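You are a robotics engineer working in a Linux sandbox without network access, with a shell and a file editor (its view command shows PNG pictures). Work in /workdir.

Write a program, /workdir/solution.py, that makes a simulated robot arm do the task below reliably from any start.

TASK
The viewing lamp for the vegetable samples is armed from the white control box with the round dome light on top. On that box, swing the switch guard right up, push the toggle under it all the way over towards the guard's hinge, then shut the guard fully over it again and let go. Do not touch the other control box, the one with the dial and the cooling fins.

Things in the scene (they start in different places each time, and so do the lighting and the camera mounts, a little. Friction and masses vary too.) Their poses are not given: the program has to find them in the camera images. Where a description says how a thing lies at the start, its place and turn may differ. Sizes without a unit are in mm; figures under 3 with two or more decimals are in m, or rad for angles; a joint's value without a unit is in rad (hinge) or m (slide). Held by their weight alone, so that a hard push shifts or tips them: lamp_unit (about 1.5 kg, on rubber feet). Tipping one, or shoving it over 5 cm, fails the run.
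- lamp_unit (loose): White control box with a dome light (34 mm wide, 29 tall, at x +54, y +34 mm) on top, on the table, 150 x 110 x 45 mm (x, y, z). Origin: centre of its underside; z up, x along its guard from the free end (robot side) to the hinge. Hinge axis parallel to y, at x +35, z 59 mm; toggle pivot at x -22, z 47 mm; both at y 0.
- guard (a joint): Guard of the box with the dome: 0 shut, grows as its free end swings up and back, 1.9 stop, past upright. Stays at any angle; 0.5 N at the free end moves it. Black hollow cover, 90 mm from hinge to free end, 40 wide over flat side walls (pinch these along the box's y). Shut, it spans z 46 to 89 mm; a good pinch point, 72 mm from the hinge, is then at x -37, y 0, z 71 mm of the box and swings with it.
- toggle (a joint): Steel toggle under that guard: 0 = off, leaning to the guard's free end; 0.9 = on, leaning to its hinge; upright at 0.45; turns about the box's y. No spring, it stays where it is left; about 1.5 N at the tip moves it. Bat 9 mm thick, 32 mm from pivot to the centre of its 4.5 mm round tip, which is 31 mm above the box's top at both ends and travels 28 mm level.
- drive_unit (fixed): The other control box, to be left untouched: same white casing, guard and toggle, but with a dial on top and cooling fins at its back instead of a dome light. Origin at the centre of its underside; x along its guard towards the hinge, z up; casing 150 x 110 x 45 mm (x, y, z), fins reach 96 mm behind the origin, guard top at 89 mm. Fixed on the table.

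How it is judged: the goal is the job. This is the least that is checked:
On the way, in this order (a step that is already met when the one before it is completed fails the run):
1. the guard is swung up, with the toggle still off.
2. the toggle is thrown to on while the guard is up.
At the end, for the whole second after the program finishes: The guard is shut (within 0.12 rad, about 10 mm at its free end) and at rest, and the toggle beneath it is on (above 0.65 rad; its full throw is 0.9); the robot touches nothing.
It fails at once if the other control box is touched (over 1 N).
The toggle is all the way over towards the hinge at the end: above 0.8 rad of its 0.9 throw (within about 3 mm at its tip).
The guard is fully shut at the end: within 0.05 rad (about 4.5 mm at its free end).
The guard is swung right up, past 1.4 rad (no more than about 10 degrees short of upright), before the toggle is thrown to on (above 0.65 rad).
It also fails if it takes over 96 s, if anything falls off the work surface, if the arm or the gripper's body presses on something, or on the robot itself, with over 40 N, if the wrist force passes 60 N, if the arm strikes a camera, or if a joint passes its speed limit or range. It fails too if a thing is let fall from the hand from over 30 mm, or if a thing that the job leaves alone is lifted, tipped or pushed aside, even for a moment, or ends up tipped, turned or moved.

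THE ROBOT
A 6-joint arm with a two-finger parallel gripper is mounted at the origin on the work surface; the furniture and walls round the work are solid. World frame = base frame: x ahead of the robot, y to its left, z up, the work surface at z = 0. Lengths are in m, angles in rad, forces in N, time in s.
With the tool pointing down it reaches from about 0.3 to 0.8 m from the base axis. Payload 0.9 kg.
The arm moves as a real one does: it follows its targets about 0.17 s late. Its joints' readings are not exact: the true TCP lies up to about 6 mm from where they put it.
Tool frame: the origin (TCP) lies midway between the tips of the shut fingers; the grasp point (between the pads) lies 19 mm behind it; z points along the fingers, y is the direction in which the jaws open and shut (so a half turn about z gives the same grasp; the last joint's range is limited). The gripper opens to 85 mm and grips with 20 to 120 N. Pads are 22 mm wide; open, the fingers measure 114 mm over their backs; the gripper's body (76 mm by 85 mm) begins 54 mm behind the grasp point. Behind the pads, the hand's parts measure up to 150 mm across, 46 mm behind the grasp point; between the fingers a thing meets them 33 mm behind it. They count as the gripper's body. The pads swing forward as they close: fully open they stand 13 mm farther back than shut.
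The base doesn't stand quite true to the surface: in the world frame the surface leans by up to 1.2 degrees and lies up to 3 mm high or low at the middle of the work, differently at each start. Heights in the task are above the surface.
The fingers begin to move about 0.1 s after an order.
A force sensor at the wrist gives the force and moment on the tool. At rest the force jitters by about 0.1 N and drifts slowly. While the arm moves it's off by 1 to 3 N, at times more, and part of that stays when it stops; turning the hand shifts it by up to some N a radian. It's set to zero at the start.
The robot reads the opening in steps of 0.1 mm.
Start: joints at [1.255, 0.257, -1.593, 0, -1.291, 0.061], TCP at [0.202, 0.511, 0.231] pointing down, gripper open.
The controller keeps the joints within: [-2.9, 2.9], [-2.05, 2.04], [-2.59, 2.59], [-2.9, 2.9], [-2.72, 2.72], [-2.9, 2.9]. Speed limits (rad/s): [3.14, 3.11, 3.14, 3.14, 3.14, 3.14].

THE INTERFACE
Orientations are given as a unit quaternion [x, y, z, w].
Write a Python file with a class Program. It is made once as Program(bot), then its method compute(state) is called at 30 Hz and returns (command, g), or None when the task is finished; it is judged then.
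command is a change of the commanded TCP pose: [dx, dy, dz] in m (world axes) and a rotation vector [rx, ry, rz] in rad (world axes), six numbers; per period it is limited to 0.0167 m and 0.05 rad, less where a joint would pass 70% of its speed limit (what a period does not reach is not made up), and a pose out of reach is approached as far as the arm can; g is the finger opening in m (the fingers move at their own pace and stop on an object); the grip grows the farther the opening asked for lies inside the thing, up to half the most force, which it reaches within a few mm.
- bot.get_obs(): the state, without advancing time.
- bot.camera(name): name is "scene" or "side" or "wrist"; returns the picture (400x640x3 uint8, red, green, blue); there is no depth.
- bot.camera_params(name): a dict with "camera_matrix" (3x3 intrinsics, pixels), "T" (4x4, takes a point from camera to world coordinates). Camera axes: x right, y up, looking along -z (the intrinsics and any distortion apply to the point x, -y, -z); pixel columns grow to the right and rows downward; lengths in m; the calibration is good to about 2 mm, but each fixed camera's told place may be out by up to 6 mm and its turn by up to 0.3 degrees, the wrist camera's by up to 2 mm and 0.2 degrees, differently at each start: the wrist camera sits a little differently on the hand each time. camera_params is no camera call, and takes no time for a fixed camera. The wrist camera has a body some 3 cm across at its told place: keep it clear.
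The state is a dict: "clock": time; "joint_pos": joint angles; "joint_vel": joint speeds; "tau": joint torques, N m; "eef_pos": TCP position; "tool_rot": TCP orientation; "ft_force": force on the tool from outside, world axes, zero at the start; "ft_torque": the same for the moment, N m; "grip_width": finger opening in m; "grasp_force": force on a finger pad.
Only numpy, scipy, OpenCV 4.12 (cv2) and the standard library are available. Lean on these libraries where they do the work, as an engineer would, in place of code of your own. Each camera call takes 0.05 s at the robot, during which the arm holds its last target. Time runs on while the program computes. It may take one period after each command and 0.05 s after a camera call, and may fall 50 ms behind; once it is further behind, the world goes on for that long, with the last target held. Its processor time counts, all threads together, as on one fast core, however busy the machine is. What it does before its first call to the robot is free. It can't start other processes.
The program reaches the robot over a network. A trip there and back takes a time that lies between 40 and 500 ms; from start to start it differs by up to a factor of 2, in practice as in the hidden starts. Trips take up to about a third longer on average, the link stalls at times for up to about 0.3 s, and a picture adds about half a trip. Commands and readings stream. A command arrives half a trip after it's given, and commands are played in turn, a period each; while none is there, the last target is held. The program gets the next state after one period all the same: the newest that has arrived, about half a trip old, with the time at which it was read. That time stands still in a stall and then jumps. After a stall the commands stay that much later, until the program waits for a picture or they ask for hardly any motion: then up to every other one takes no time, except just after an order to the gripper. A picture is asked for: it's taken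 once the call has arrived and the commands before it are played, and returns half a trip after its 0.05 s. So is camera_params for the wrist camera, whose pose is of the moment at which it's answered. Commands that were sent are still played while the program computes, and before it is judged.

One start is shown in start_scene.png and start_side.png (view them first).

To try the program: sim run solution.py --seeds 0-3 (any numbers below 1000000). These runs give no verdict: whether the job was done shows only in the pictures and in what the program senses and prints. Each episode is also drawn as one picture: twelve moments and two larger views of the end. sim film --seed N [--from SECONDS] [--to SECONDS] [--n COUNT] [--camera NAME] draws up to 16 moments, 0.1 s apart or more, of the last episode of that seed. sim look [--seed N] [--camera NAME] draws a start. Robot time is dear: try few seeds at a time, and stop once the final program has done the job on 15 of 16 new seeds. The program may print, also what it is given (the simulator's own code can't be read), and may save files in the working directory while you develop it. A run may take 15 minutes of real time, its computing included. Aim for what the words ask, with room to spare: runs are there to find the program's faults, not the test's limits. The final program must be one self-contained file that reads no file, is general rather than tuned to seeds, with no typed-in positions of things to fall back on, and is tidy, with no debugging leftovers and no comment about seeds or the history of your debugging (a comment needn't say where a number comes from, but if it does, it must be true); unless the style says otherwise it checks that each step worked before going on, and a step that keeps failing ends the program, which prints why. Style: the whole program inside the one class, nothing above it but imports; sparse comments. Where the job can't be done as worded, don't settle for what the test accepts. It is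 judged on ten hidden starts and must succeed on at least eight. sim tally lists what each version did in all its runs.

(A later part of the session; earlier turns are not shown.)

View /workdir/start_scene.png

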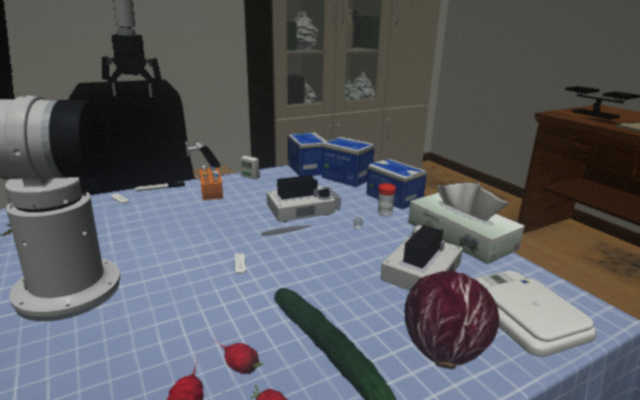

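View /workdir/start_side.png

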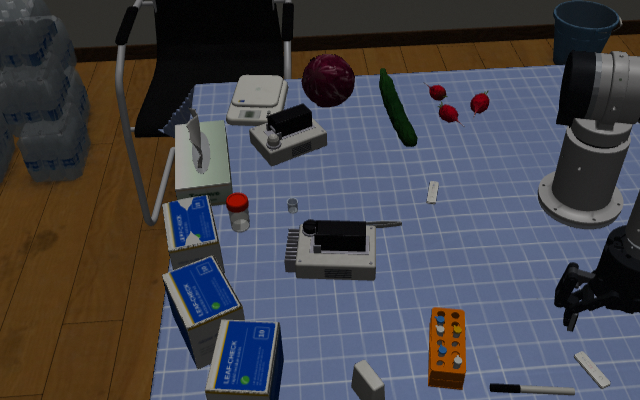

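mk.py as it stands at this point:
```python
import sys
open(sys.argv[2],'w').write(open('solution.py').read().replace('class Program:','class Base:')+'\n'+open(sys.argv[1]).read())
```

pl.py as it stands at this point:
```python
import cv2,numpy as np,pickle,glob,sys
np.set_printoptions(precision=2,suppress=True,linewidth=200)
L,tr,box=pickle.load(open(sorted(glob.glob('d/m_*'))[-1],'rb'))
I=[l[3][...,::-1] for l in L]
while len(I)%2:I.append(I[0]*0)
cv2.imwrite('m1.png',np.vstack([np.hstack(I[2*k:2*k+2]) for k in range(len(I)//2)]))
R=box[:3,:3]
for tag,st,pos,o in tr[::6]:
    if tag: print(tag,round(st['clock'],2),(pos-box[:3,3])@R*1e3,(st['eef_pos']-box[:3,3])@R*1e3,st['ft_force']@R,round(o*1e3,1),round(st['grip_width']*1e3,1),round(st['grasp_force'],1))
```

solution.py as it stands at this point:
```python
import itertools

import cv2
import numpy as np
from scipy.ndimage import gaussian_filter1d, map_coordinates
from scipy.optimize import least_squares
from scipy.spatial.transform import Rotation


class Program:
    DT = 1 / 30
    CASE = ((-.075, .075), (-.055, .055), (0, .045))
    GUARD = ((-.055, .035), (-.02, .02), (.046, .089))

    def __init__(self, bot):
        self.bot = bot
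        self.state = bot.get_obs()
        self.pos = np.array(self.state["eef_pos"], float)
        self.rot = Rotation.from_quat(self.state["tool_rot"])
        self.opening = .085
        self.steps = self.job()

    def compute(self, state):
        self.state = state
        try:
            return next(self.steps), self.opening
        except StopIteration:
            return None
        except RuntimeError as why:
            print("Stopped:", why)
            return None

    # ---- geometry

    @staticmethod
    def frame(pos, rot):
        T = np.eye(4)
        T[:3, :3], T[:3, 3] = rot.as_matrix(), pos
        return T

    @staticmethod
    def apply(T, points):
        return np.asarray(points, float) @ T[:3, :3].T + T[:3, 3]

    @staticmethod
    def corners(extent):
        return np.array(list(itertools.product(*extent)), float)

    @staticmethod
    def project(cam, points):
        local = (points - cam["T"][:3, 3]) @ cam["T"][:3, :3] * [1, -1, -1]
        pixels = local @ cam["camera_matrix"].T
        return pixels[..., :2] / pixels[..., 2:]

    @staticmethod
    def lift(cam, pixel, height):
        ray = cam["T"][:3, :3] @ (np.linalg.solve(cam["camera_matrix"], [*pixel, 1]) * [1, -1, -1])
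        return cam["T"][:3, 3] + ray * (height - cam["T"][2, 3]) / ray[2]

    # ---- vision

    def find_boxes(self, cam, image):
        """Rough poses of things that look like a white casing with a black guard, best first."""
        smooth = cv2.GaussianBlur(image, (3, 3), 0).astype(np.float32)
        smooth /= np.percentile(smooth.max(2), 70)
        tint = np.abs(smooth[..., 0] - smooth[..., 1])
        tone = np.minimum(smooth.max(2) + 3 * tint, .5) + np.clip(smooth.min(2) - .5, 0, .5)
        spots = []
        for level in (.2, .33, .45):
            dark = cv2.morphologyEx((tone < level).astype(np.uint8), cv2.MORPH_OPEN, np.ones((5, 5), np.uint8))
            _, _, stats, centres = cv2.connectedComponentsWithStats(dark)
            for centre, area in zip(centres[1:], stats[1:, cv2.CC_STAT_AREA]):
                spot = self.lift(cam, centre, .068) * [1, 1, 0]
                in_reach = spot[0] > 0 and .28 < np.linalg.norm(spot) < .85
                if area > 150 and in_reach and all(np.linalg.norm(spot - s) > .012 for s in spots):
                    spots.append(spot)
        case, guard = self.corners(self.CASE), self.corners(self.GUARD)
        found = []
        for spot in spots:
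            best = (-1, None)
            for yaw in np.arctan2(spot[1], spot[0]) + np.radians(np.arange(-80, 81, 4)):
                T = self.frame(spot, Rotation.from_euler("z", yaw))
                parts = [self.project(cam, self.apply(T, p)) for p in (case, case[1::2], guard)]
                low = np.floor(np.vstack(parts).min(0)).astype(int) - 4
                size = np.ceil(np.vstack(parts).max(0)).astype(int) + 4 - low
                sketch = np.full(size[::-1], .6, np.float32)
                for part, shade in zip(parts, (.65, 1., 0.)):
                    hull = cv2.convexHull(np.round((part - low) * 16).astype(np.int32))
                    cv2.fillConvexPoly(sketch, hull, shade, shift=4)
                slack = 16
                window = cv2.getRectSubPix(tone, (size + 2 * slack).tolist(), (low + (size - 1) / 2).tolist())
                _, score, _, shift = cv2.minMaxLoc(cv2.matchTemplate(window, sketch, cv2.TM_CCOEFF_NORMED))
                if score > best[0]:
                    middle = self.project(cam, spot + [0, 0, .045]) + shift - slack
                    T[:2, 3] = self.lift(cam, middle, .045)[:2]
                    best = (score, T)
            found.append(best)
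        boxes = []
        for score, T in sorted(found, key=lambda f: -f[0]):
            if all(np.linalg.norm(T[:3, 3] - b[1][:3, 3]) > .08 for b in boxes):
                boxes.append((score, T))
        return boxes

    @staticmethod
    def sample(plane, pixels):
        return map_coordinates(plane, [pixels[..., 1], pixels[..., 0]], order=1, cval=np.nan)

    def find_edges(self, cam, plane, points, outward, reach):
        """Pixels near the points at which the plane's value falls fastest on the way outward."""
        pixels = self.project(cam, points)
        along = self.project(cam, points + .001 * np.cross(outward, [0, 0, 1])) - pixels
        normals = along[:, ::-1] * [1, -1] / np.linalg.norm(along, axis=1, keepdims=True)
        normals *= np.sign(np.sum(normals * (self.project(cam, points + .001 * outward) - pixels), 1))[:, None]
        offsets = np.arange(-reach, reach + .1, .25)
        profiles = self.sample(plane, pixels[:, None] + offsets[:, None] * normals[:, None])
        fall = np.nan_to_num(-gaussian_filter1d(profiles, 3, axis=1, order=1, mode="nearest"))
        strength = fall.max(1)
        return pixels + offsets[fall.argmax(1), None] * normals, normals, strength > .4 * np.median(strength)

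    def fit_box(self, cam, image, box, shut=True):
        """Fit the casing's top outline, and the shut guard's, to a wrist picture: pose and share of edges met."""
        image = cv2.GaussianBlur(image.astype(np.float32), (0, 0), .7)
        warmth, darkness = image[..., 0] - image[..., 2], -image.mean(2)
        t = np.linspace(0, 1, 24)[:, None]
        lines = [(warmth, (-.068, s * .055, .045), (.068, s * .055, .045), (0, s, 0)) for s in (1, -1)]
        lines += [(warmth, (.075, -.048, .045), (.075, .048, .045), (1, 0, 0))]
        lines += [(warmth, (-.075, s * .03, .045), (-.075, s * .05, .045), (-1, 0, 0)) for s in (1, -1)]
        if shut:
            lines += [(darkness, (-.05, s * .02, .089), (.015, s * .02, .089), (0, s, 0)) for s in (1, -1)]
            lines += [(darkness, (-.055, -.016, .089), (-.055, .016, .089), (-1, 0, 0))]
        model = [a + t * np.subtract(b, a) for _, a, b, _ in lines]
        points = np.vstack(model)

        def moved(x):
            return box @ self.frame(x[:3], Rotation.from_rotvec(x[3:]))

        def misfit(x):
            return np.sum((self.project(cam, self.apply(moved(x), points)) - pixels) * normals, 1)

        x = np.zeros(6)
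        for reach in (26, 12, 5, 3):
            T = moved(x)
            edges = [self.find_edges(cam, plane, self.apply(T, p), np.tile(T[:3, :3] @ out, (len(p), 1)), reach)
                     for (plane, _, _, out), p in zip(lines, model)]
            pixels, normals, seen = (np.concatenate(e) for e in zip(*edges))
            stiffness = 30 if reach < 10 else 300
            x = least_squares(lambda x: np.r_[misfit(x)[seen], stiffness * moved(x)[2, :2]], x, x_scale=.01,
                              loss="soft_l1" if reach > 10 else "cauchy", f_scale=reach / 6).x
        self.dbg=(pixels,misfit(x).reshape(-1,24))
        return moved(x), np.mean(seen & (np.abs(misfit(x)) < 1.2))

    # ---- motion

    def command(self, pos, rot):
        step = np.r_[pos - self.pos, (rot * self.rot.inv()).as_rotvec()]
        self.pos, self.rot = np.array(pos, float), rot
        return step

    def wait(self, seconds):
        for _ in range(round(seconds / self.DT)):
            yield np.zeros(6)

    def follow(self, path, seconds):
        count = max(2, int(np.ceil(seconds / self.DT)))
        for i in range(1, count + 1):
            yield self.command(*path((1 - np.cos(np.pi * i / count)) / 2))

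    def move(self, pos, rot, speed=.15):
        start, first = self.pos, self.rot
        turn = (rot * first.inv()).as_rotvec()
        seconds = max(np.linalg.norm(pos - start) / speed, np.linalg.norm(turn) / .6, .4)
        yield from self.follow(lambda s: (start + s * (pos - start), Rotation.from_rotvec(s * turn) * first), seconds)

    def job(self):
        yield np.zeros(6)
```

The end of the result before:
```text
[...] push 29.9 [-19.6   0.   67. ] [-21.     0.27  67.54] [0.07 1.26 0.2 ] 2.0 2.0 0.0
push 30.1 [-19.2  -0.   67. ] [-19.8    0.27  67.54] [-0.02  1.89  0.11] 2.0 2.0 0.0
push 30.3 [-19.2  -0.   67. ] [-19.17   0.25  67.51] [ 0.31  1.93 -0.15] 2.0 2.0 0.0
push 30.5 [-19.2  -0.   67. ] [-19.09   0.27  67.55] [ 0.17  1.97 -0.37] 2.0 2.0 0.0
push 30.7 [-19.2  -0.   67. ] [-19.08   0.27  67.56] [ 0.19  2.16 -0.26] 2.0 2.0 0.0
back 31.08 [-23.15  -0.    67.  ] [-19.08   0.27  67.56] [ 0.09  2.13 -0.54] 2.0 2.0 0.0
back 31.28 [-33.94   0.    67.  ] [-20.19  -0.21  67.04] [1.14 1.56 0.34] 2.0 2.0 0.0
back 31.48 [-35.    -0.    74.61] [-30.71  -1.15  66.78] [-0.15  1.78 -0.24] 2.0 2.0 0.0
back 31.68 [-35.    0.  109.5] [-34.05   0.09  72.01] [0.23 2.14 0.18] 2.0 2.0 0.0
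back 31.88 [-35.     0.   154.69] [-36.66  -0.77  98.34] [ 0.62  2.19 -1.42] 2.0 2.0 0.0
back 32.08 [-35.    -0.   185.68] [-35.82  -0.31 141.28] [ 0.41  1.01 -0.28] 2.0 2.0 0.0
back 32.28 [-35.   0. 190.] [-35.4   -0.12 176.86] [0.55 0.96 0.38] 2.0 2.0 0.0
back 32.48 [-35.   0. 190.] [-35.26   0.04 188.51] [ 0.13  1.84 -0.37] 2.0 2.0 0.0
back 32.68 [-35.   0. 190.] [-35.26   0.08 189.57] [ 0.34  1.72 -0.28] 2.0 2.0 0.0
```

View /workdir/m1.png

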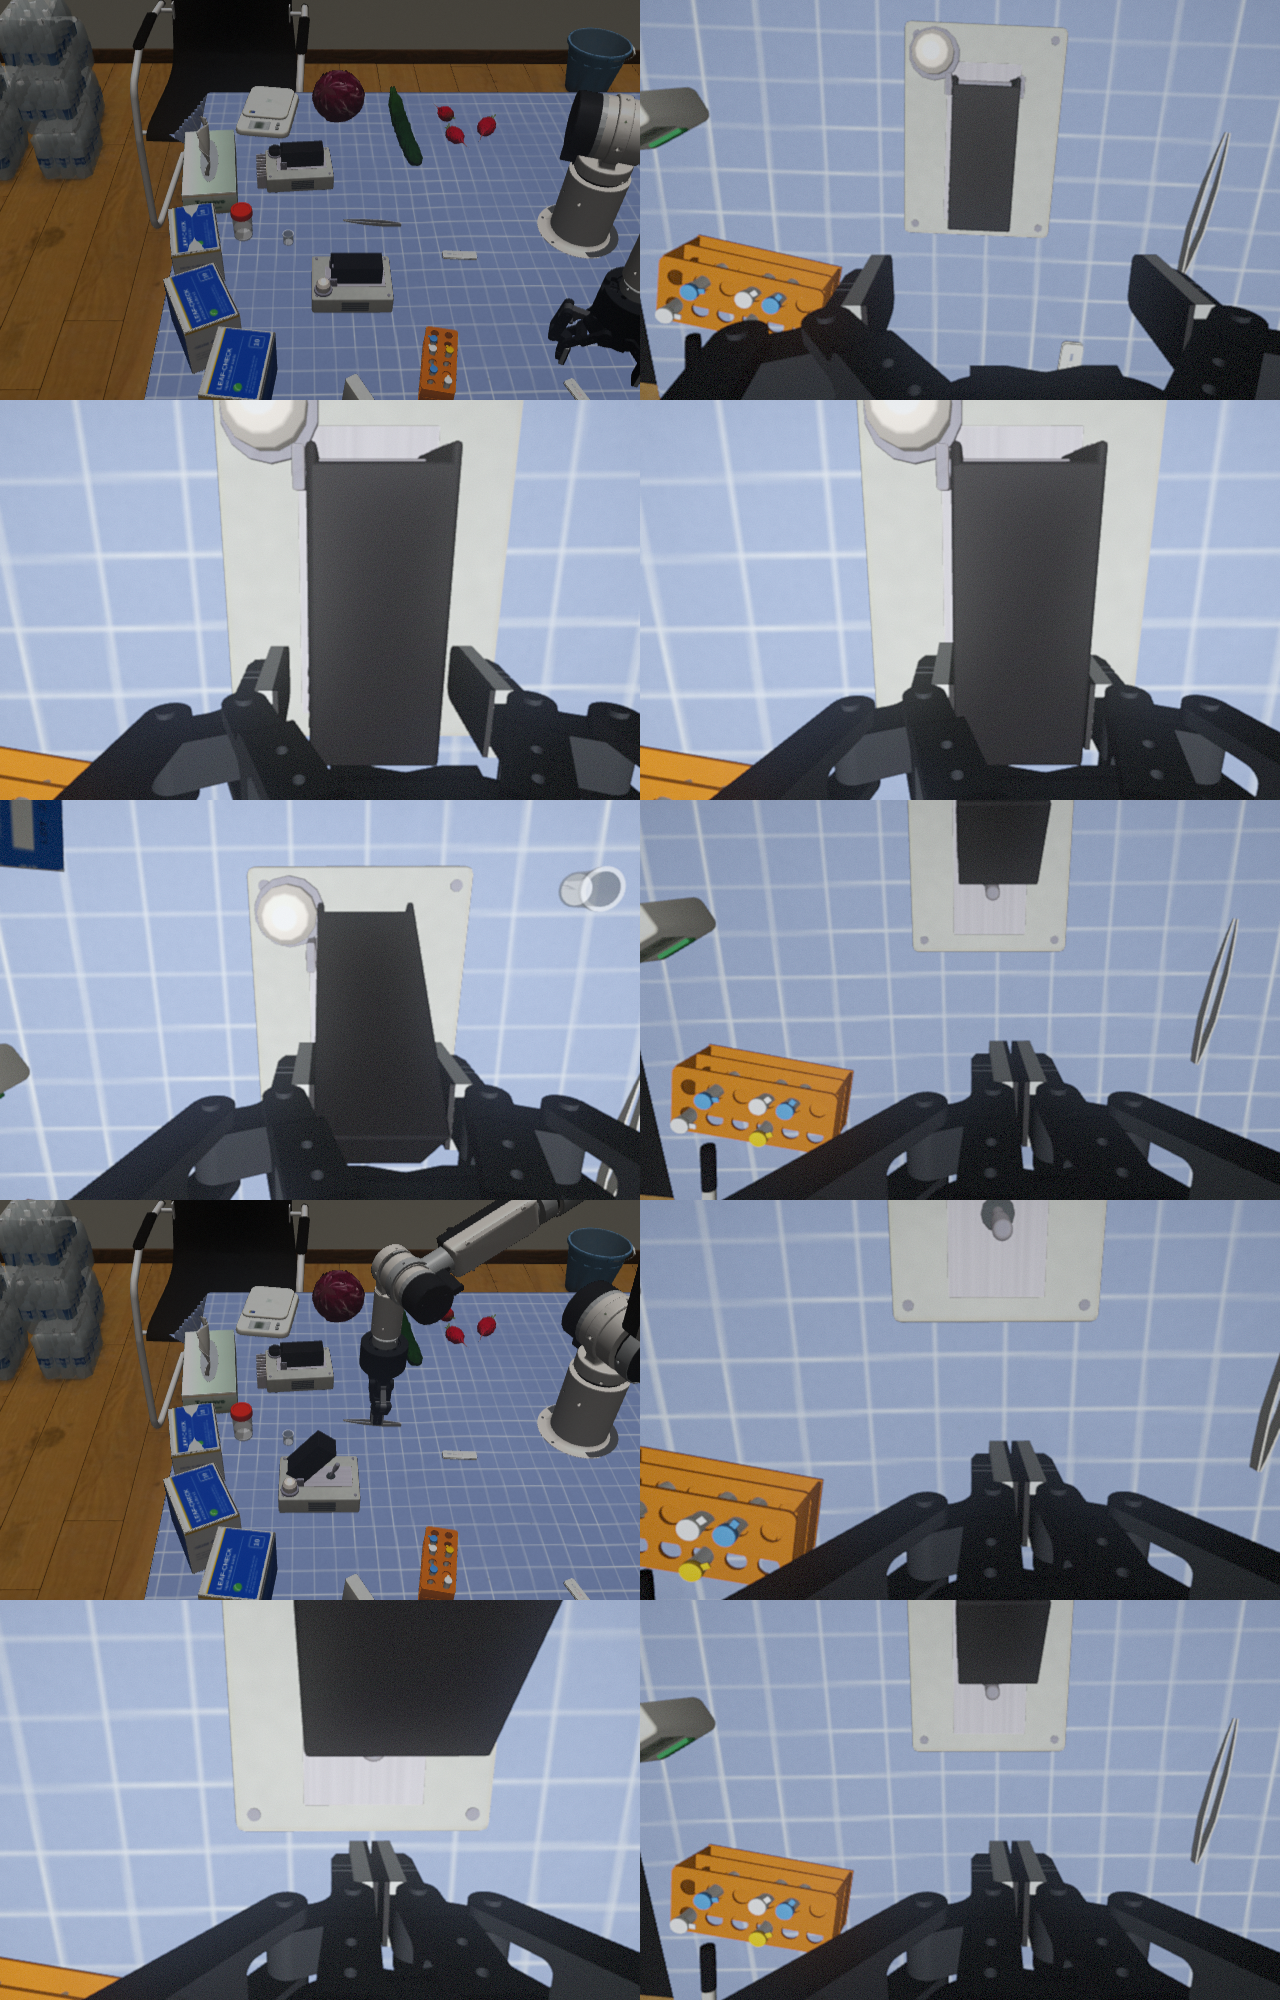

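```bash
cd /workdir; python3 - <<'E'
s=open('solution.py').read()
a=s.index("    def wait(self");
s=s[:a]+'''    def wait(self, seconds):
        end = self.state["clock"] + seconds
        while self.state["clock"] < end:
            yield np.zeros(6)

    def settle(self, seconds=.4):
        # The answer to this call comes only after all commands sent have been played.
        self.bot.camera_params("wrist")
        self.state = self.bot.get_obs()
        yield from self.wait(seconds)

    def force(self):
        """Mean wrist force of the last few readings, in the box's axes."""
        return np.mean(self.forces, 0) @ self.box[:3, :3]

    def follow(self, path, seconds, limit=15):
        count = max(2, int(np.ceil(seconds / self.DT)))
        before = self.force()
        for i in range(1, count + 1):
            yield self.command(*path((1 - np.cos(np.pi * i / count)) / 2))
            if np.linalg.norm(self.force() - before) > limit:
                raise RuntimeError("the hand met something it should not have")

    def target(self, point):
        """Hand pose for a TCP point of the box's frame: pointing down, the jaws across the box."""
        rot = Rotation.from_matrix(self.box[:3, :3]) * Rotation.from_euler("x", np.pi)
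        return self.apply(self.box, np.add(point, [0, self.trim, 0])), rot

    def move(self, point, speed=.15):
        pos, rot = self.target(point)
        start, first = self.pos, self.rot
        turn = (rot * first.inv()).as_rotvec()
        seconds = max(np.linalg.norm(pos - start) / speed, np.linalg.norm(turn) / .6, .4)
        yield from self.follow(lambda s: (start + s * (pos - start), Rotation.from_rotvec(s * turn) * first), seconds)

    # ---- the job

    def pinch_point(self, angle):
        return self.HINGE + Rotation.from_euler("y", angle).apply([-.072, 0, .015]) - [0, 0, .017]

    def pinch(self, angle):
        """Close on the guard's walls, centred by feel and so lightly that it can pivot between the pads."""
        point = self.pinch_point(angle)
        self.opening = .058
        yield from self.move([point[0], 0, self.LOOK[2]])
        yield from self.move(point + [0, 0, .045])
        yield from self.move(point, .06)
        self.opening = .047
        yield from self.settle(.6)
        free = self.force()
        for _ in range(30):
            sideways = (self.force() - free)[1]
            squeeze = self.state["grasp_force"] - abs(sideways) / 2
            print('pinch',round(self.opening*1e3,2),self.state['grip_width'],round(self.state['grasp_force'],2),self.force()-free,round(self.trim*1e3,2))
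            if self.state["grasp_force"] > .1:
                self.trim += np.clip(sideways / 5000, -.001, .001)
            if squeeze > 7:
                self.opening += .00007
            elif squeeze > 3:
                return
            elif self.opening < .038:
                break
            elif abs(sideways) < 3:
                self.opening -= np.clip(self.opening - .0402, .0001, .0012)
            yield self.command(*self.target(point))
            yield from self.settle(.35)
        raise RuntimeError("could not get a light hold on the guard")

    def swing(self, start, end):
        yield from self.pinch(start)
        self.tag='swing'
        yield from self.follow(lambda s: self.target(self.pinch_point(start + s * (end - start))),
                               1 + 2 * abs(end - start), 12)
        yield from self.settle()
        self.opening = .058
        yield from self.settle()
        self.tag=''
        yield from self.move([self.pinch_point(end)[0], 0, self.LOOK[2]])

    def push_toggle(self):
        height = .068
        self.opening = .001
        yield from self.move([-.062, 0, .13])
        yield from self.move([-.062, 0, height], .08)
        yield from self.settle()
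        self.tag='push'
        free = self.force()
        yield from self.move([-.030, 0, height], .015)
        for x in np.arange(-.030, -.019, .002 * self.DT):
            yield self.command(*self.target([x, 0, height]))
            if (free - self.force())[0] > 4.5:
                break
        yield from self.settle()
        yield from self.move([-.04, 0, height], .04)
        self.tag=''
        yield from self.move([-.04, 0, self.LOOK[2]])

    def look(self, shut):
        self.opening = .085
        yield from self.move(self.LOOK, .2)
        yield from self.settle(.6)
        image, cam = self.bot.camera("wrist"), self.bot.camera_params("wrist")
        self.log.append(('', 'wrist', cam, image, self.box))
        self.box, q = self.fit_box(cam, image, self.box, shut)
        print('look',self.state['clock'],q,self.box[:3,3]*1e3,Rotation.from_matrix(self.box[:3,:3]).as_euler('xyz',degrees=True))

    def job(self):
        self.box = self.find_boxes(self.bot.camera_params("side"), self.bot.camera("side"))[0][1]
        yield from self.look(True)
        yield from self.swing(0, 1.72)
        yield from self.look(False)
        yield from self.push_toggle()
        yield from self.look(False)
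        yield from self.swing(1.7, -.04)
        yield from self.look(True)
'''
s=s.replace("import itertools\n","import itertools\nfrom collections import deque\n")
s=s.replace('''(.046, .089))
''','''(.046, .089))
    HINGE = np.array([.035, 0, .059])
    LOOK = (-.025, 0, .2)
''')
s=s.replace('''        self.steps = self''','''        self.box = np.eye(4)
        self.trim = 0.
        self.forces = deque([self.state["ft_force"]], 4)
        self.steps = self''').replace('''        self.state = state
''','''        self.state = state
        self.forces.append(state["ft_force"])
''')
open('solution.py','w').write(s)
E
cat > p4.txt <<'E'
import pickle,time
np.set_printoptions(precision=2,suppress=True,linewidth=200)
class Program(Base):
    log=[];tr=[];tag=''
    def compute(s,st):
        r=Base.compute(s,st)
        s.tr.append((s.tag,st,s.pos.copy(),s.opening))
        if r is None: pickle.dump((s.log,s.tr,s.box),open(f'/workdir/d/m_{time.time_ns()}.pkl','wb'))
        return r
E
python3 mk.py p4.txt probe.py; sim run probe.py --seeds 4; python3 pl.py
```

View /workdir/m1.png

```text
seed 4: ran (49.93 s, 0.37 s of it while the program computed)
  peaks (forces smoothed over 0.04 s; joint_speed as a share of its limit): {'wrist_N': 11.44, 'joint_speed': 0.22}
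  printed:
    look 3.3333 1.0 [500.29 170.43   0.07] [-0.2  -0.4   0.13]
    pinch 47.0 0.04704 0.0 [0. 0. 0.] 0.0
    pinch 45.8 0.045808 0.0 [-0.07 -0.22  0.4 ] 0.0
    pinch 44.6 0.044576 0.0 [-0.03 -0.35  0.38] 0.0
    pinch 43.4 0.043456 0.08 [ 0.1  -0.04  0.44] 0.0
    pinch 42.2 0.042224 3.06 [-2.74  6.01  5.38] 0.0
    pinch 42.2 0.042224 3.18 [-3.23  6.4   5.55] 1.0
    pinch 42.2 0.042224 2.7 [-0.78  5.17  4.88] 2.0
    pinch 42.2 0.042224 0.0 [ 0.   -0.23  0.55] 3.0
    pinch 41.0 0.040992 1.47 [-1.15 -3.15 -0.4 ] 3.0
    pinch 41.0 0.040992 2.3 [-1.17 -4.69 -0.72] 2.37
    pinch 41.0 0.040992 2.45 [-2.23 -5.02  0.01] 1.43
    pinch 41.0 0.040992 0.0 [-0.19 -0.1   0.52] 0.43
    pinch 40.2 0.040208 1.39 [-1.03  2.7  -0.57] 0.43
    pinch 40.1 0.040096 2.28 [-0.24  4.44  0.55] 0.97
    pinch 40.1 0.040096 2.58 [-0.26  5.43  0.92] 1.86
    pinch 40.1 0.040096 1.16 [ 0.48 -1.28 -0.37] 2.86
    pinch 40.0 0.039984 2.36 [ 2.1  -3.74 -0.94] 2.6
    pinch 40.0 0.039984 3.4 [ 2.58 -3.66  0.84] 1.86
    pinch 40.0 0.039984 4.42 [ 2.75 -4.46  0.93] 1.12
    pinch 40.0 0.039984 2.77 [0.37 2.14 1.28] 0.23
    pinch 39.9 0.039984 4.57 [-2.02  5.36  1.94] 0.66
    pinch 39.9 0.039984 4.47 [-1.85  5.71  2.11] 1.66
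    pinch 39.9 0.039984 4.4 [-2.    6.11  2.1 ] 2.66
    pinch 39.9 0.039984 3.54 [ 2.47 -1.12  1.01] 3.66
    pinch 39.8 0.039984 6.97 [ 2.2  -5.48  1.68] 3.43
    look 24.2333 0.95 [499.03 172.    -0.24] [-0.38  0.47  0.26]
    look 32.6667 0.9333333333333333 [499.19 171.9   -0.5 ] [-0.29  0.21  0.28]
    pinch 47.0 0.04704 0.0 [0. 0. 0.] 2.43
    pinch 45.8 0.045808 0.0 [ 0.04  0.   -0.06] 2.43
    pinch 44.6 0.044576 0.0 [0.06 0.09 0.12] 2.43
    pinch 43.4 0.043456 0.82 [ 0.12 -1.63  1.21] 2.43
    pinch 42.2 0.042224 1.51 [ 0.75 -3.01  2.66] 2.11
    pinch 42.2 0.042224 0.62 [ 0.8  -1.37  0.98] 1.51
    pinch 41.0 0.040992 0.59 [-0.08 -1.2   0.26] 1.23
    pinch 40.2 0.040208 1.61 [ 0.29 -3.41  2.15] 0.99
    pinch 40.2 0.040208 0.4 [ 0.35 -0.79 -0.94] 0.31
    pinch 40.1 0.040096 0.54 [-0.31  1.13 -0.4 ] 0.15
    pinch 40.0 0.039984 0.95 [-0.34  2.17 -0.01] 0.38
    pinch 39.9 0.039984 3.52 [-0.43  2.15  0.27] 0.81
    pinch 39.8 0.039984 6.7 [-0.32  1.64  0.78] 1.24
    look 48.3583 1.0 [499.55 172.86   0.14] [-0.12 -0.31  0.5 ]
seed 4 drawn, picture: /workdir/pics/film_4_4.png
1 run
swing 17.26 [-36.3    0.32  57.13] [-36.59   0.34  57.18] [ 2.59 -3.81  1.44] 39.8 40.0 7.0
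swing 17.46 [-35.99   0.32  58.55] [-36.58   0.34  57.18] [ 2.59 -3.84  1.45] 39.8 40.0 7.0
swing 17.66 [-35.34   0.32  61.14] [-36.65   0.33  57.34] [ 4.58 -1.55 -2.12] 39.8 40.0 7.0
swing 17.86 [-34.24   0.32  64.81] [-36.69   0.32  58.3 ] [ 4.24 -0.16 -3.89] 39.8 40.0 7.8
swing 18.06 [-32.56   0.31  69.43] [-36.03   0.57  62.67] [ 2.41 -2.48 -3.28] 39.8 40.0 9.0
swing 18.26 [-30.14   0.31  74.81] [-34.33   0.58  68.  ] [-0.82 -1.7  -3.65] 39.8 40.0 8.8
swing 18.46 [-26.84   0.29  80.73] [-31.64   0.53  73.59] [-3.23 -0.88 -1.37] 39.8 40.0 8.0
swing 18.66 [-22.56   0.27  86.91] [-27.95   0.48  79.59] [-3.19 -1.08 -1.69] 39.8 40.0 7.9
swing 18.86 [-17.26   0.25  93.04] [-23.52   0.43  85.76] [-2.05 -2.42 -2.34] 39.8 40.0 7.9
swing 19.06 [-10.98   0.22  98.83] [-18.07   0.43  92.36] [ 0.41 -2.16 -4.6 ] 39.8 40.0 7.7
swing 19.26 [ -3.86   0.18 103.99] [-11.19   0.91 100.05] [ 1.56 -1.41 -6.18] 39.8 40.0 7.4
swing 19.46 [  3.9    0.13 108.31] [ -5.82   0.8  104.35] [-3.11  0.38 -0.98] 39.8 40.0 7.2
swing 19.66 [ 12.05   0.09 111.62] [  1.76   0.7  108.28] [-3.49 -0.79  1.36] 39.8 40.0 7.2
swing 19.86 [ 20.28   0.04 113.89] [ 10.     0.57 111.47] [-2.9  -0.55  0.76] 39.8 40.0 7.2
swing 20.06 [ 28.29  -0.01 115.15] [ 18.21   0.46 113.79] [-1.79 -0.71  0.21] 39.8 40.0 7.1
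swing 20.26 [ 35.79  -0.06 115.52] [ 26.22   0.35 115.25] [-1.91  0.01 -0.38] 39.8 40.0 7.1
swing 20.46 [ 42.56  -0.1  115.19] [ 33.85   0.26 115.9 ] [-2.04 -0.15  0.37] 39.8 40.0 7.1
swing 20.66 [ 48.42  -0.14 114.41] [ 40.84   0.19 115.83] [-2.44 -0.23  0.32] 39.8 40.0 7.2
swing 20.86 [ 53.23  -0.17 113.39] [ 46.98   0.13 115.22] [-1.96 -0.84  0.52] 39.8 40.0 7.4
swing 21.06 [ 56.92  -0.2  112.38] [ 52.11   0.08 114.31] [-2.36 -1.11  1.  ] 39.8 40.0 7.5
swing 21.26 [ 59.46  -0.22 111.56] [ 56.14   0.05 113.32] [-2.16 -1.12  1.65] 39.8 40.0 7.6
swing 21.46 [ 60.83  -0.23 111.08] [ 59.01   0.03 112.45] [-1.52 -1.47  1.99] 39.8 40.0 7.8
swing 21.72 [ 61.09  -0.23 110.98] [ 60.97   0.02 111.78] [-1.65 -1.58  2.69] 39.8 40.0 7.9
swing 21.92 [ 61.09  -0.23 110.98] [ 61.25   0.02 111.67] [-1.55 -1.8   3.29] 39.8 40.0 7.9
swing 22.18 [ 61.09  -0.23 110.98] [ 61.29   0.03 111.65] [-1.33 -2.22  3.52] 58.0 40.0 8.0
swing 22.38 [ 61.09  -0.23 110.98] [ 61.3    0.09 111.5 ] [0.29 1.64 0.71] 58.0 50.7 0.0
push 26.28 [-61.41   2.14  68.44] [-61.34   2.53  69.27] [ 0.39  2.   -0.1 ] 1.0 1.0 0.0
push 26.48 [-60.05   2.14  68.42] [-61.45   2.48  69.  ] [-0.08  1.96 -0.08] 1.0 1.0 0.0
push 26.68 [-57.44   2.13  68.39] [-61.84   2.3   68.  ] [0.37 2.07 0.21] 1.0 1.0 0.0
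push 26.88 [-53.81   2.11  68.34] [-59.33   3.35  68.05] [-0.26  2.11  0.66] 1.0 1.0 0.0
push 27.08 [-49.48   2.09  68.28] [-54.94   3.11  68.6 ] [0.29 2.01 0.27] 1.0 1.0 0.0
push 27.28 [-44.8    2.07  68.22] [-50.58   2.59  68.72] [-0.19  1.98  0.19] 1.0 1.0 0.0
push 27.48 [-40.2    2.06  68.15] [-46.67   2.24  68.7 ] [-2.91  0.76  2.69] 1.0 1.0 1.6
push 27.68 [-36.06   2.04  68.1 ] [-41.46   2.33  68.68] [-2.06  0.71  2.54] 1.0 1.0 1.1
push 27.88 [-32.74   2.02  68.05] [-37.07   2.38  68.62] [-1.84  1.52  2.45] 1.0 1.0 1.0
push 28.08 [-30.53   2.02  68.02] [-33.71   2.34  68.58] [-2.95  1.3   2.23] 1.0 1.0 1.3
push 28.28 [-29.61   2.01  68.01] [-31.06   2.34  68.51] [-1.96  0.79  1.93] 1.0 1.0 1.1
push 28.48 [-29.32   2.01  68.01] [-29.81   2.34  68.45] [-1.62  0.64  1.44] 1.0 1.0 1.0
push 28.68 [-28.92   2.01  68.  ] [-29.42   2.35  68.48] [-1.87  0.66  1.34] 1.0 1.0 1.0
push 28.88 [-28.52   2.01  67.99] [-29.03   2.34  68.47] [-1.63  0.92  1.03] 1.0 1.0 1.0
push 29.08 [-28.12   2.01  67.99] [-28.63   2.34  68.47] [-1.77  1.47  0.78] 1.0 1.0 1.0
push 29.28 [-27.72   2.    67.98] [-28.24   2.34  68.45] [-2.03  1.18  0.21] 1.0 1.0 1.0
push 29.48 [-27.32   2.    67.98] [-27.88   2.32  68.44] [-2.12  1.37  0.06] 1.0 1.0 1.1
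push 29.68 [-26.92   2.    67.97] [-27.73   2.26  68.38] [-3.59  1.2   0.18] 1.0 1.0 1.7
push 29.94 [-26.66   2.    67.97] [-27.5    2.19  68.3 ] [-5.36  1.19  0.95] 1.0 1.0 2.8
push 30.14 [-26.66   2.    67.97] [-27.46   2.16  68.26] [-6.1   1.61  1.18] 1.0 1.0 3.1
push 30.34 [-27.52   2.    67.98] [-27.45   2.16  68.27] [-6.12  1.45  1.12] 1.0 1.0 3.1
push 30.54 [-36.36   2.04  68.1 ] [-27.45   2.16  68.26] [-6.01  1.66  1.05] 1.0 1.0 3.1
swing 40.88 [ 59.78   0.71 110.29] [ 59.62  -0.21 110.67] [-0.1   3.33  0.74] 39.8 40.0 6.7
swing 41.08 [ 58.99   0.71 110.56] [ 59.63  -0.08 110.71] [-0.67  0.51 -2.28] 39.8 40.0 6.8
swing 41.28 [ 57.04   0.72 111.21] [ 59.61   0.07 110.74] [-0.04 -2.23 -3.19] 39.8 40.0 6.9
swing 41.48 [ 53.92   0.74 112.11] [ 58.8    0.95 111.23] [ 0.52 -0.71 -7.18] 39.8 39.9 7.3
swing 41.68 [ 49.66   0.76 113.11] [ 55.61   1.04 112.58] [ 0.36 -0.1  -6.16] 39.8 39.9 7.4
swing 41.88 [ 44.32   0.78 113.99] [ 51.7    1.05 113.9 ] [ 1.35 -0.21 -4.24] 39.8 39.9 7.5
swing 42.08 [ 38.     0.8  114.52] [ 46.78   1.08 115.04] [ 2.2   0.06 -2.69] 39.8 39.9 7.7
swing 42.28 [ 30.84   0.83 114.47] [ 40.73   1.11 115.75] [ 2.77 -0.46  0.51] 39.8 39.9 7.9
swing 42.48 [ 23.06   0.86 113.61] [ 33.53   1.17 115.73] [2.64 0.57 1.95] 39.8 39.9 8.1
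swing 42.68 [ 14.91   0.88 111.79] [ 25.59   1.23 114.78] [2.68 0.52 3.28] 39.8 39.9 8.2
swing 42.88 [  6.7    0.91 108.92] [ 17.28   1.29 112.9 ] [2.71 0.67 2.19] 39.8 39.9 8.2
swing 43.08 [ -1.29   0.92 105.  ] [  9.     1.34 110.16] [2.68 1.99 1.39] 39.8 39.9 8.2
swing 43.28 [ -8.75   0.94 100.15] [  0.99   1.4  106.56] [2.42 0.87 0.46] 39.8 39.9 8.2
swing 43.48 [-15.46   0.95  94.53] [ -6.58   1.45 102.04] [2.42 2.48 1.06] 39.8 39.9 8.3
swing 43.68 [-21.24   0.95  88.41] [-13.49   1.5   96.68] [1.87 3.33 1.72] 39.8 39.9 8.4
swing 43.88 [-26.02   0.95  82.08] [-19.53   1.53  90.69] [1.98 3.39 1.29] 39.8 39.9 8.6
swing 44.08 [-29.77   0.95  75.85] [-24.56   1.56  84.44] [1.82 5.6  1.78] 39.8 39.9 8.8
swing 44.28 [-32.59   0.94  70.  ] [-28.23   1.62  78.96] [1.5  4.78 1.52] 39.8 39.9 9.0
swing 44.48 [-34.59   0.93  64.8 ] [-30.94   1.68  74.21] [1.52 5.08 2.42] 39.8 39.9 9.3
swing 44.68 [-35.93   0.93  60.45] [-33.87   1.63  67.53] [0.72 6.46 2.27] 39.8 39.9 9.5
swing 44.88 [-36.76   0.92  57.11] [-35.53   1.64  62.45] [0.04 7.24 2.54] 39.8 39.9 9.7
swing 45.08 [-37.22   0.91  54.89] [-36.47   1.65  58.83] [0.11 7.51 2.6 ] 39.8 39.9 9.8
swing 45.28 [-37.41   0.91  53.88] [-37.03   1.67  56.29] [-0.13  6.93  2.79] 39.8 39.9 9.9
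swing 45.54 [-37.42   0.91  53.81] [-37.15   1.71  55.51] [-2.03  5.99  9.23] 39.8 39.9 10.4
swing 45.74 [-37.42   0.91  53.81] [-37.16   1.72  55.46] [-1.84  5.81 10.55] 39.8 39.9 10.5
swing 46.0 [-37.42   0.91  53.81] [-37.15   1.71  55.46] [-2.    6.17 10.38] 58.0 39.9 10.5
swing 46.2 [-37.42   0.91  53.81] [-38.86   0.9   53.61] [-0.25  1.66  0.16] 58.0 57.8 0.0
```

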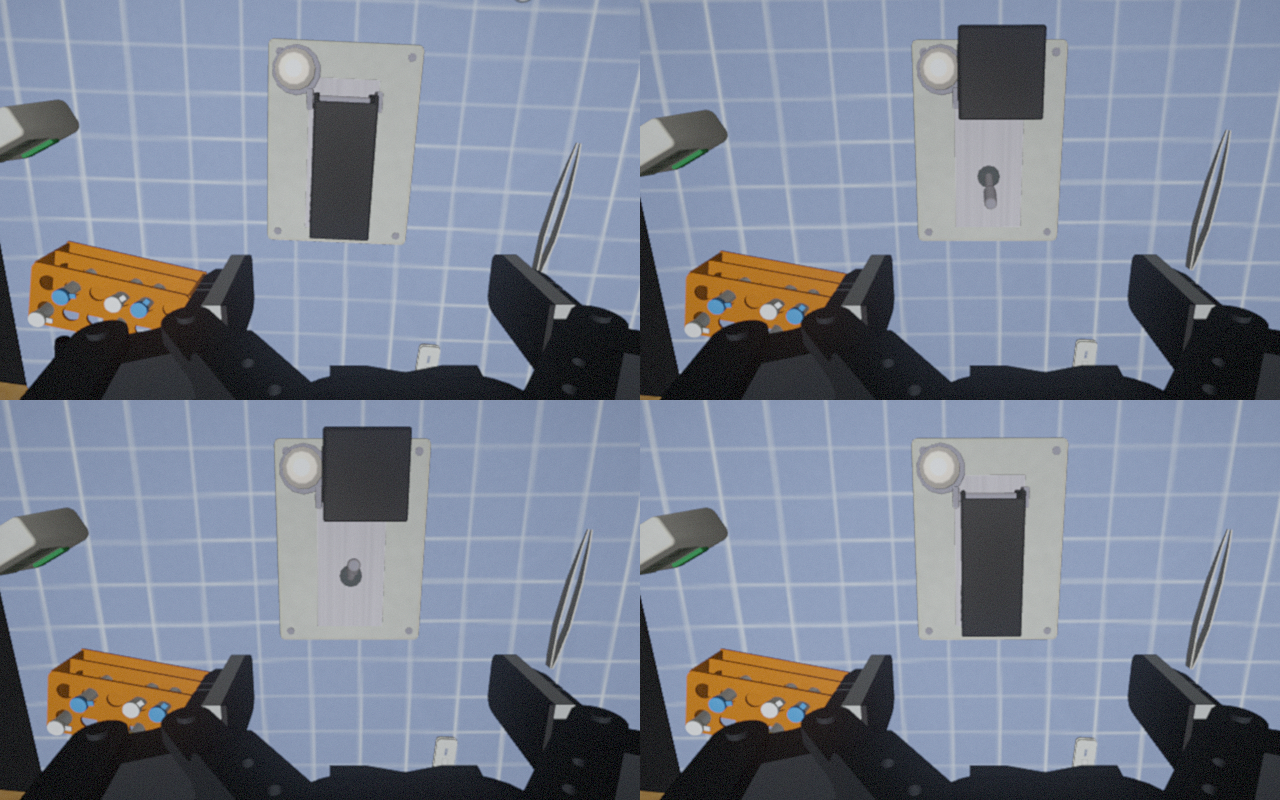

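```bash
cd /workdir; python3 - <<'E'
s=open('solution.py').read()
s=s.replace('''    # ---- motion
''','''    def guard_angle(self, cam, grey):
        """The angle at which both ends of the guard's outline meet a step from dark to light."""
        section = np.array([[-.09, 0, -.013], [-.09, 0, .03], [-.003, 0, .03], [-.003, 0, -.013]])
        across = np.linspace(-.012, .012, 13)[:, None] * [0, 1, 0]
        angles = np.arange(-.05, 1.95, .005)
        scores = []
        for angle in angles:
            lines = (self.HINGE + Rotation.from_euler("y", angle).apply(section))[:, None] + across
            pixels = self.project(cam, self.apply(self.box, lines))
            rows = pixels[..., 1].mean(1)
            score = 0
            for end, out in ((pixels[rows.argmin()], [0, -1]), (pixels[rows.argmax()], [0, 1])):
                score += np.nan_to_num(self.sample(grey, end + out) - self.sample(grey, end - out)).mean()
                score -= .3 * np.nan_to_num(self.sample(grey, end - np.multiply(5, out))).mean()
            scores.append(score)
        self.dbg=(angles,np.array(scores))
        return angles[np.argmax(scores)]

    def toggle_angle(self, cam, grey):
        """The angle at which the leading rim of the toggle's round tip stands out best."""
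        angles = np.arange(-.1, 1.01, .01)
        scores = []
        for angle in angles:
            tip = self.PIVOT + Rotation.from_euler("y", angle - .45).apply([0, 0, .032])
            around = np.linspace(-1.5, 1.5, 21) + (0 if angle > .45 else np.pi)
            rim = np.c_[np.cos(around), np.sin(around), 0 * around]
            inner, outer = (self.sample(grey, self.project(cam, self.apply(self.box, tip + r * rim)))
                            for r in (.0038, .0052))
            scores.append(np.mean(np.tanh((outer - inner) / 15)))
        self.dbg=(angles,np.array(scores))
        return angles[np.argmax(scores)]

    # ---- motion
''').replace("    LOOK =","    PIVOT = np.array([-.022, 0, .047])\n    LOOK =")
open('solution.py','w').write(s)
E
cat > t4.py <<'E'
import cv2,numpy as np,pickle,glob,time
from solution import Program,Rotation
np.set_printoptions(precision=2,suppress=True,linewidth=200)
L,tr,box=pickle.load(open(sorted(glob.glob('d/m_*'))[-1],'rb'))
P=Program.__new__(Program);o=[]
for k,(_,c,p,im,b) in enumerate(L):
    P.box,q=P.fit_box(p,im,b,k in(0,3))
    g=cv2.GaussianBlur(im.mean(2),(0,0),.7)
    t=time.time();a=P.guard_angle(p,g);print('guard',a,P.dbg[1].max(),time.time()-t)
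    if k in(1,2): print('tog',P.toggle_angle(p,g),P.dbg[1][::3])
    o.append(cv2.resize(im[10:250,260:440,::-1],None,fx=2.5,fy=2.5,interpolation=cv2.INTER_CUBIC))
cv2.imwrite('m1.png',np.hstack(o))
E
python3 t4.py
```

View /workdir/m1.png

```text
guard 0.1249999999999999 105.44052328149338 0.041695594787597656
guard 1.6099999999999992 99.10680833099586 0.041335344314575195
tog 0.00999999999999994 [ 0.12  0.33  0.66  0.89  0.91  0.77  0.46  0.35  0.35  0.39  0.48  0.63  0.76  0.72  0.57  0.42  0.37  0.35  0.36 -0.08 -0.11 -0.24 -0.35 -0.3  -0.12  0.21  0.58  0.78  0.88  0.74  0.36  0.11 -0.02
 -0.04 -0.05 -0.06 -0.06 -0.05]
guard 1.614999999999999 103.36289912174914 0.04142928123474121
tog 0.8999999999999996 [ 0.01  0.01  0.02  0.03  0.04  0.03  0.   -0.01  0.01 -0.01 -0.03 -0.03 -0.    0.01  0.    0.01  0.    0.01  0.12  0.33  0.19  0.06 -0.02  0.07  0.2   0.27  0.17  0.03 -0.08 -0.14 -0.15 -0.02  0.79
  0.97  0.9   0.39  0.08 -0.05]
guard 0.11999999999999993 113.74417601407595 0.04105353355407715
```

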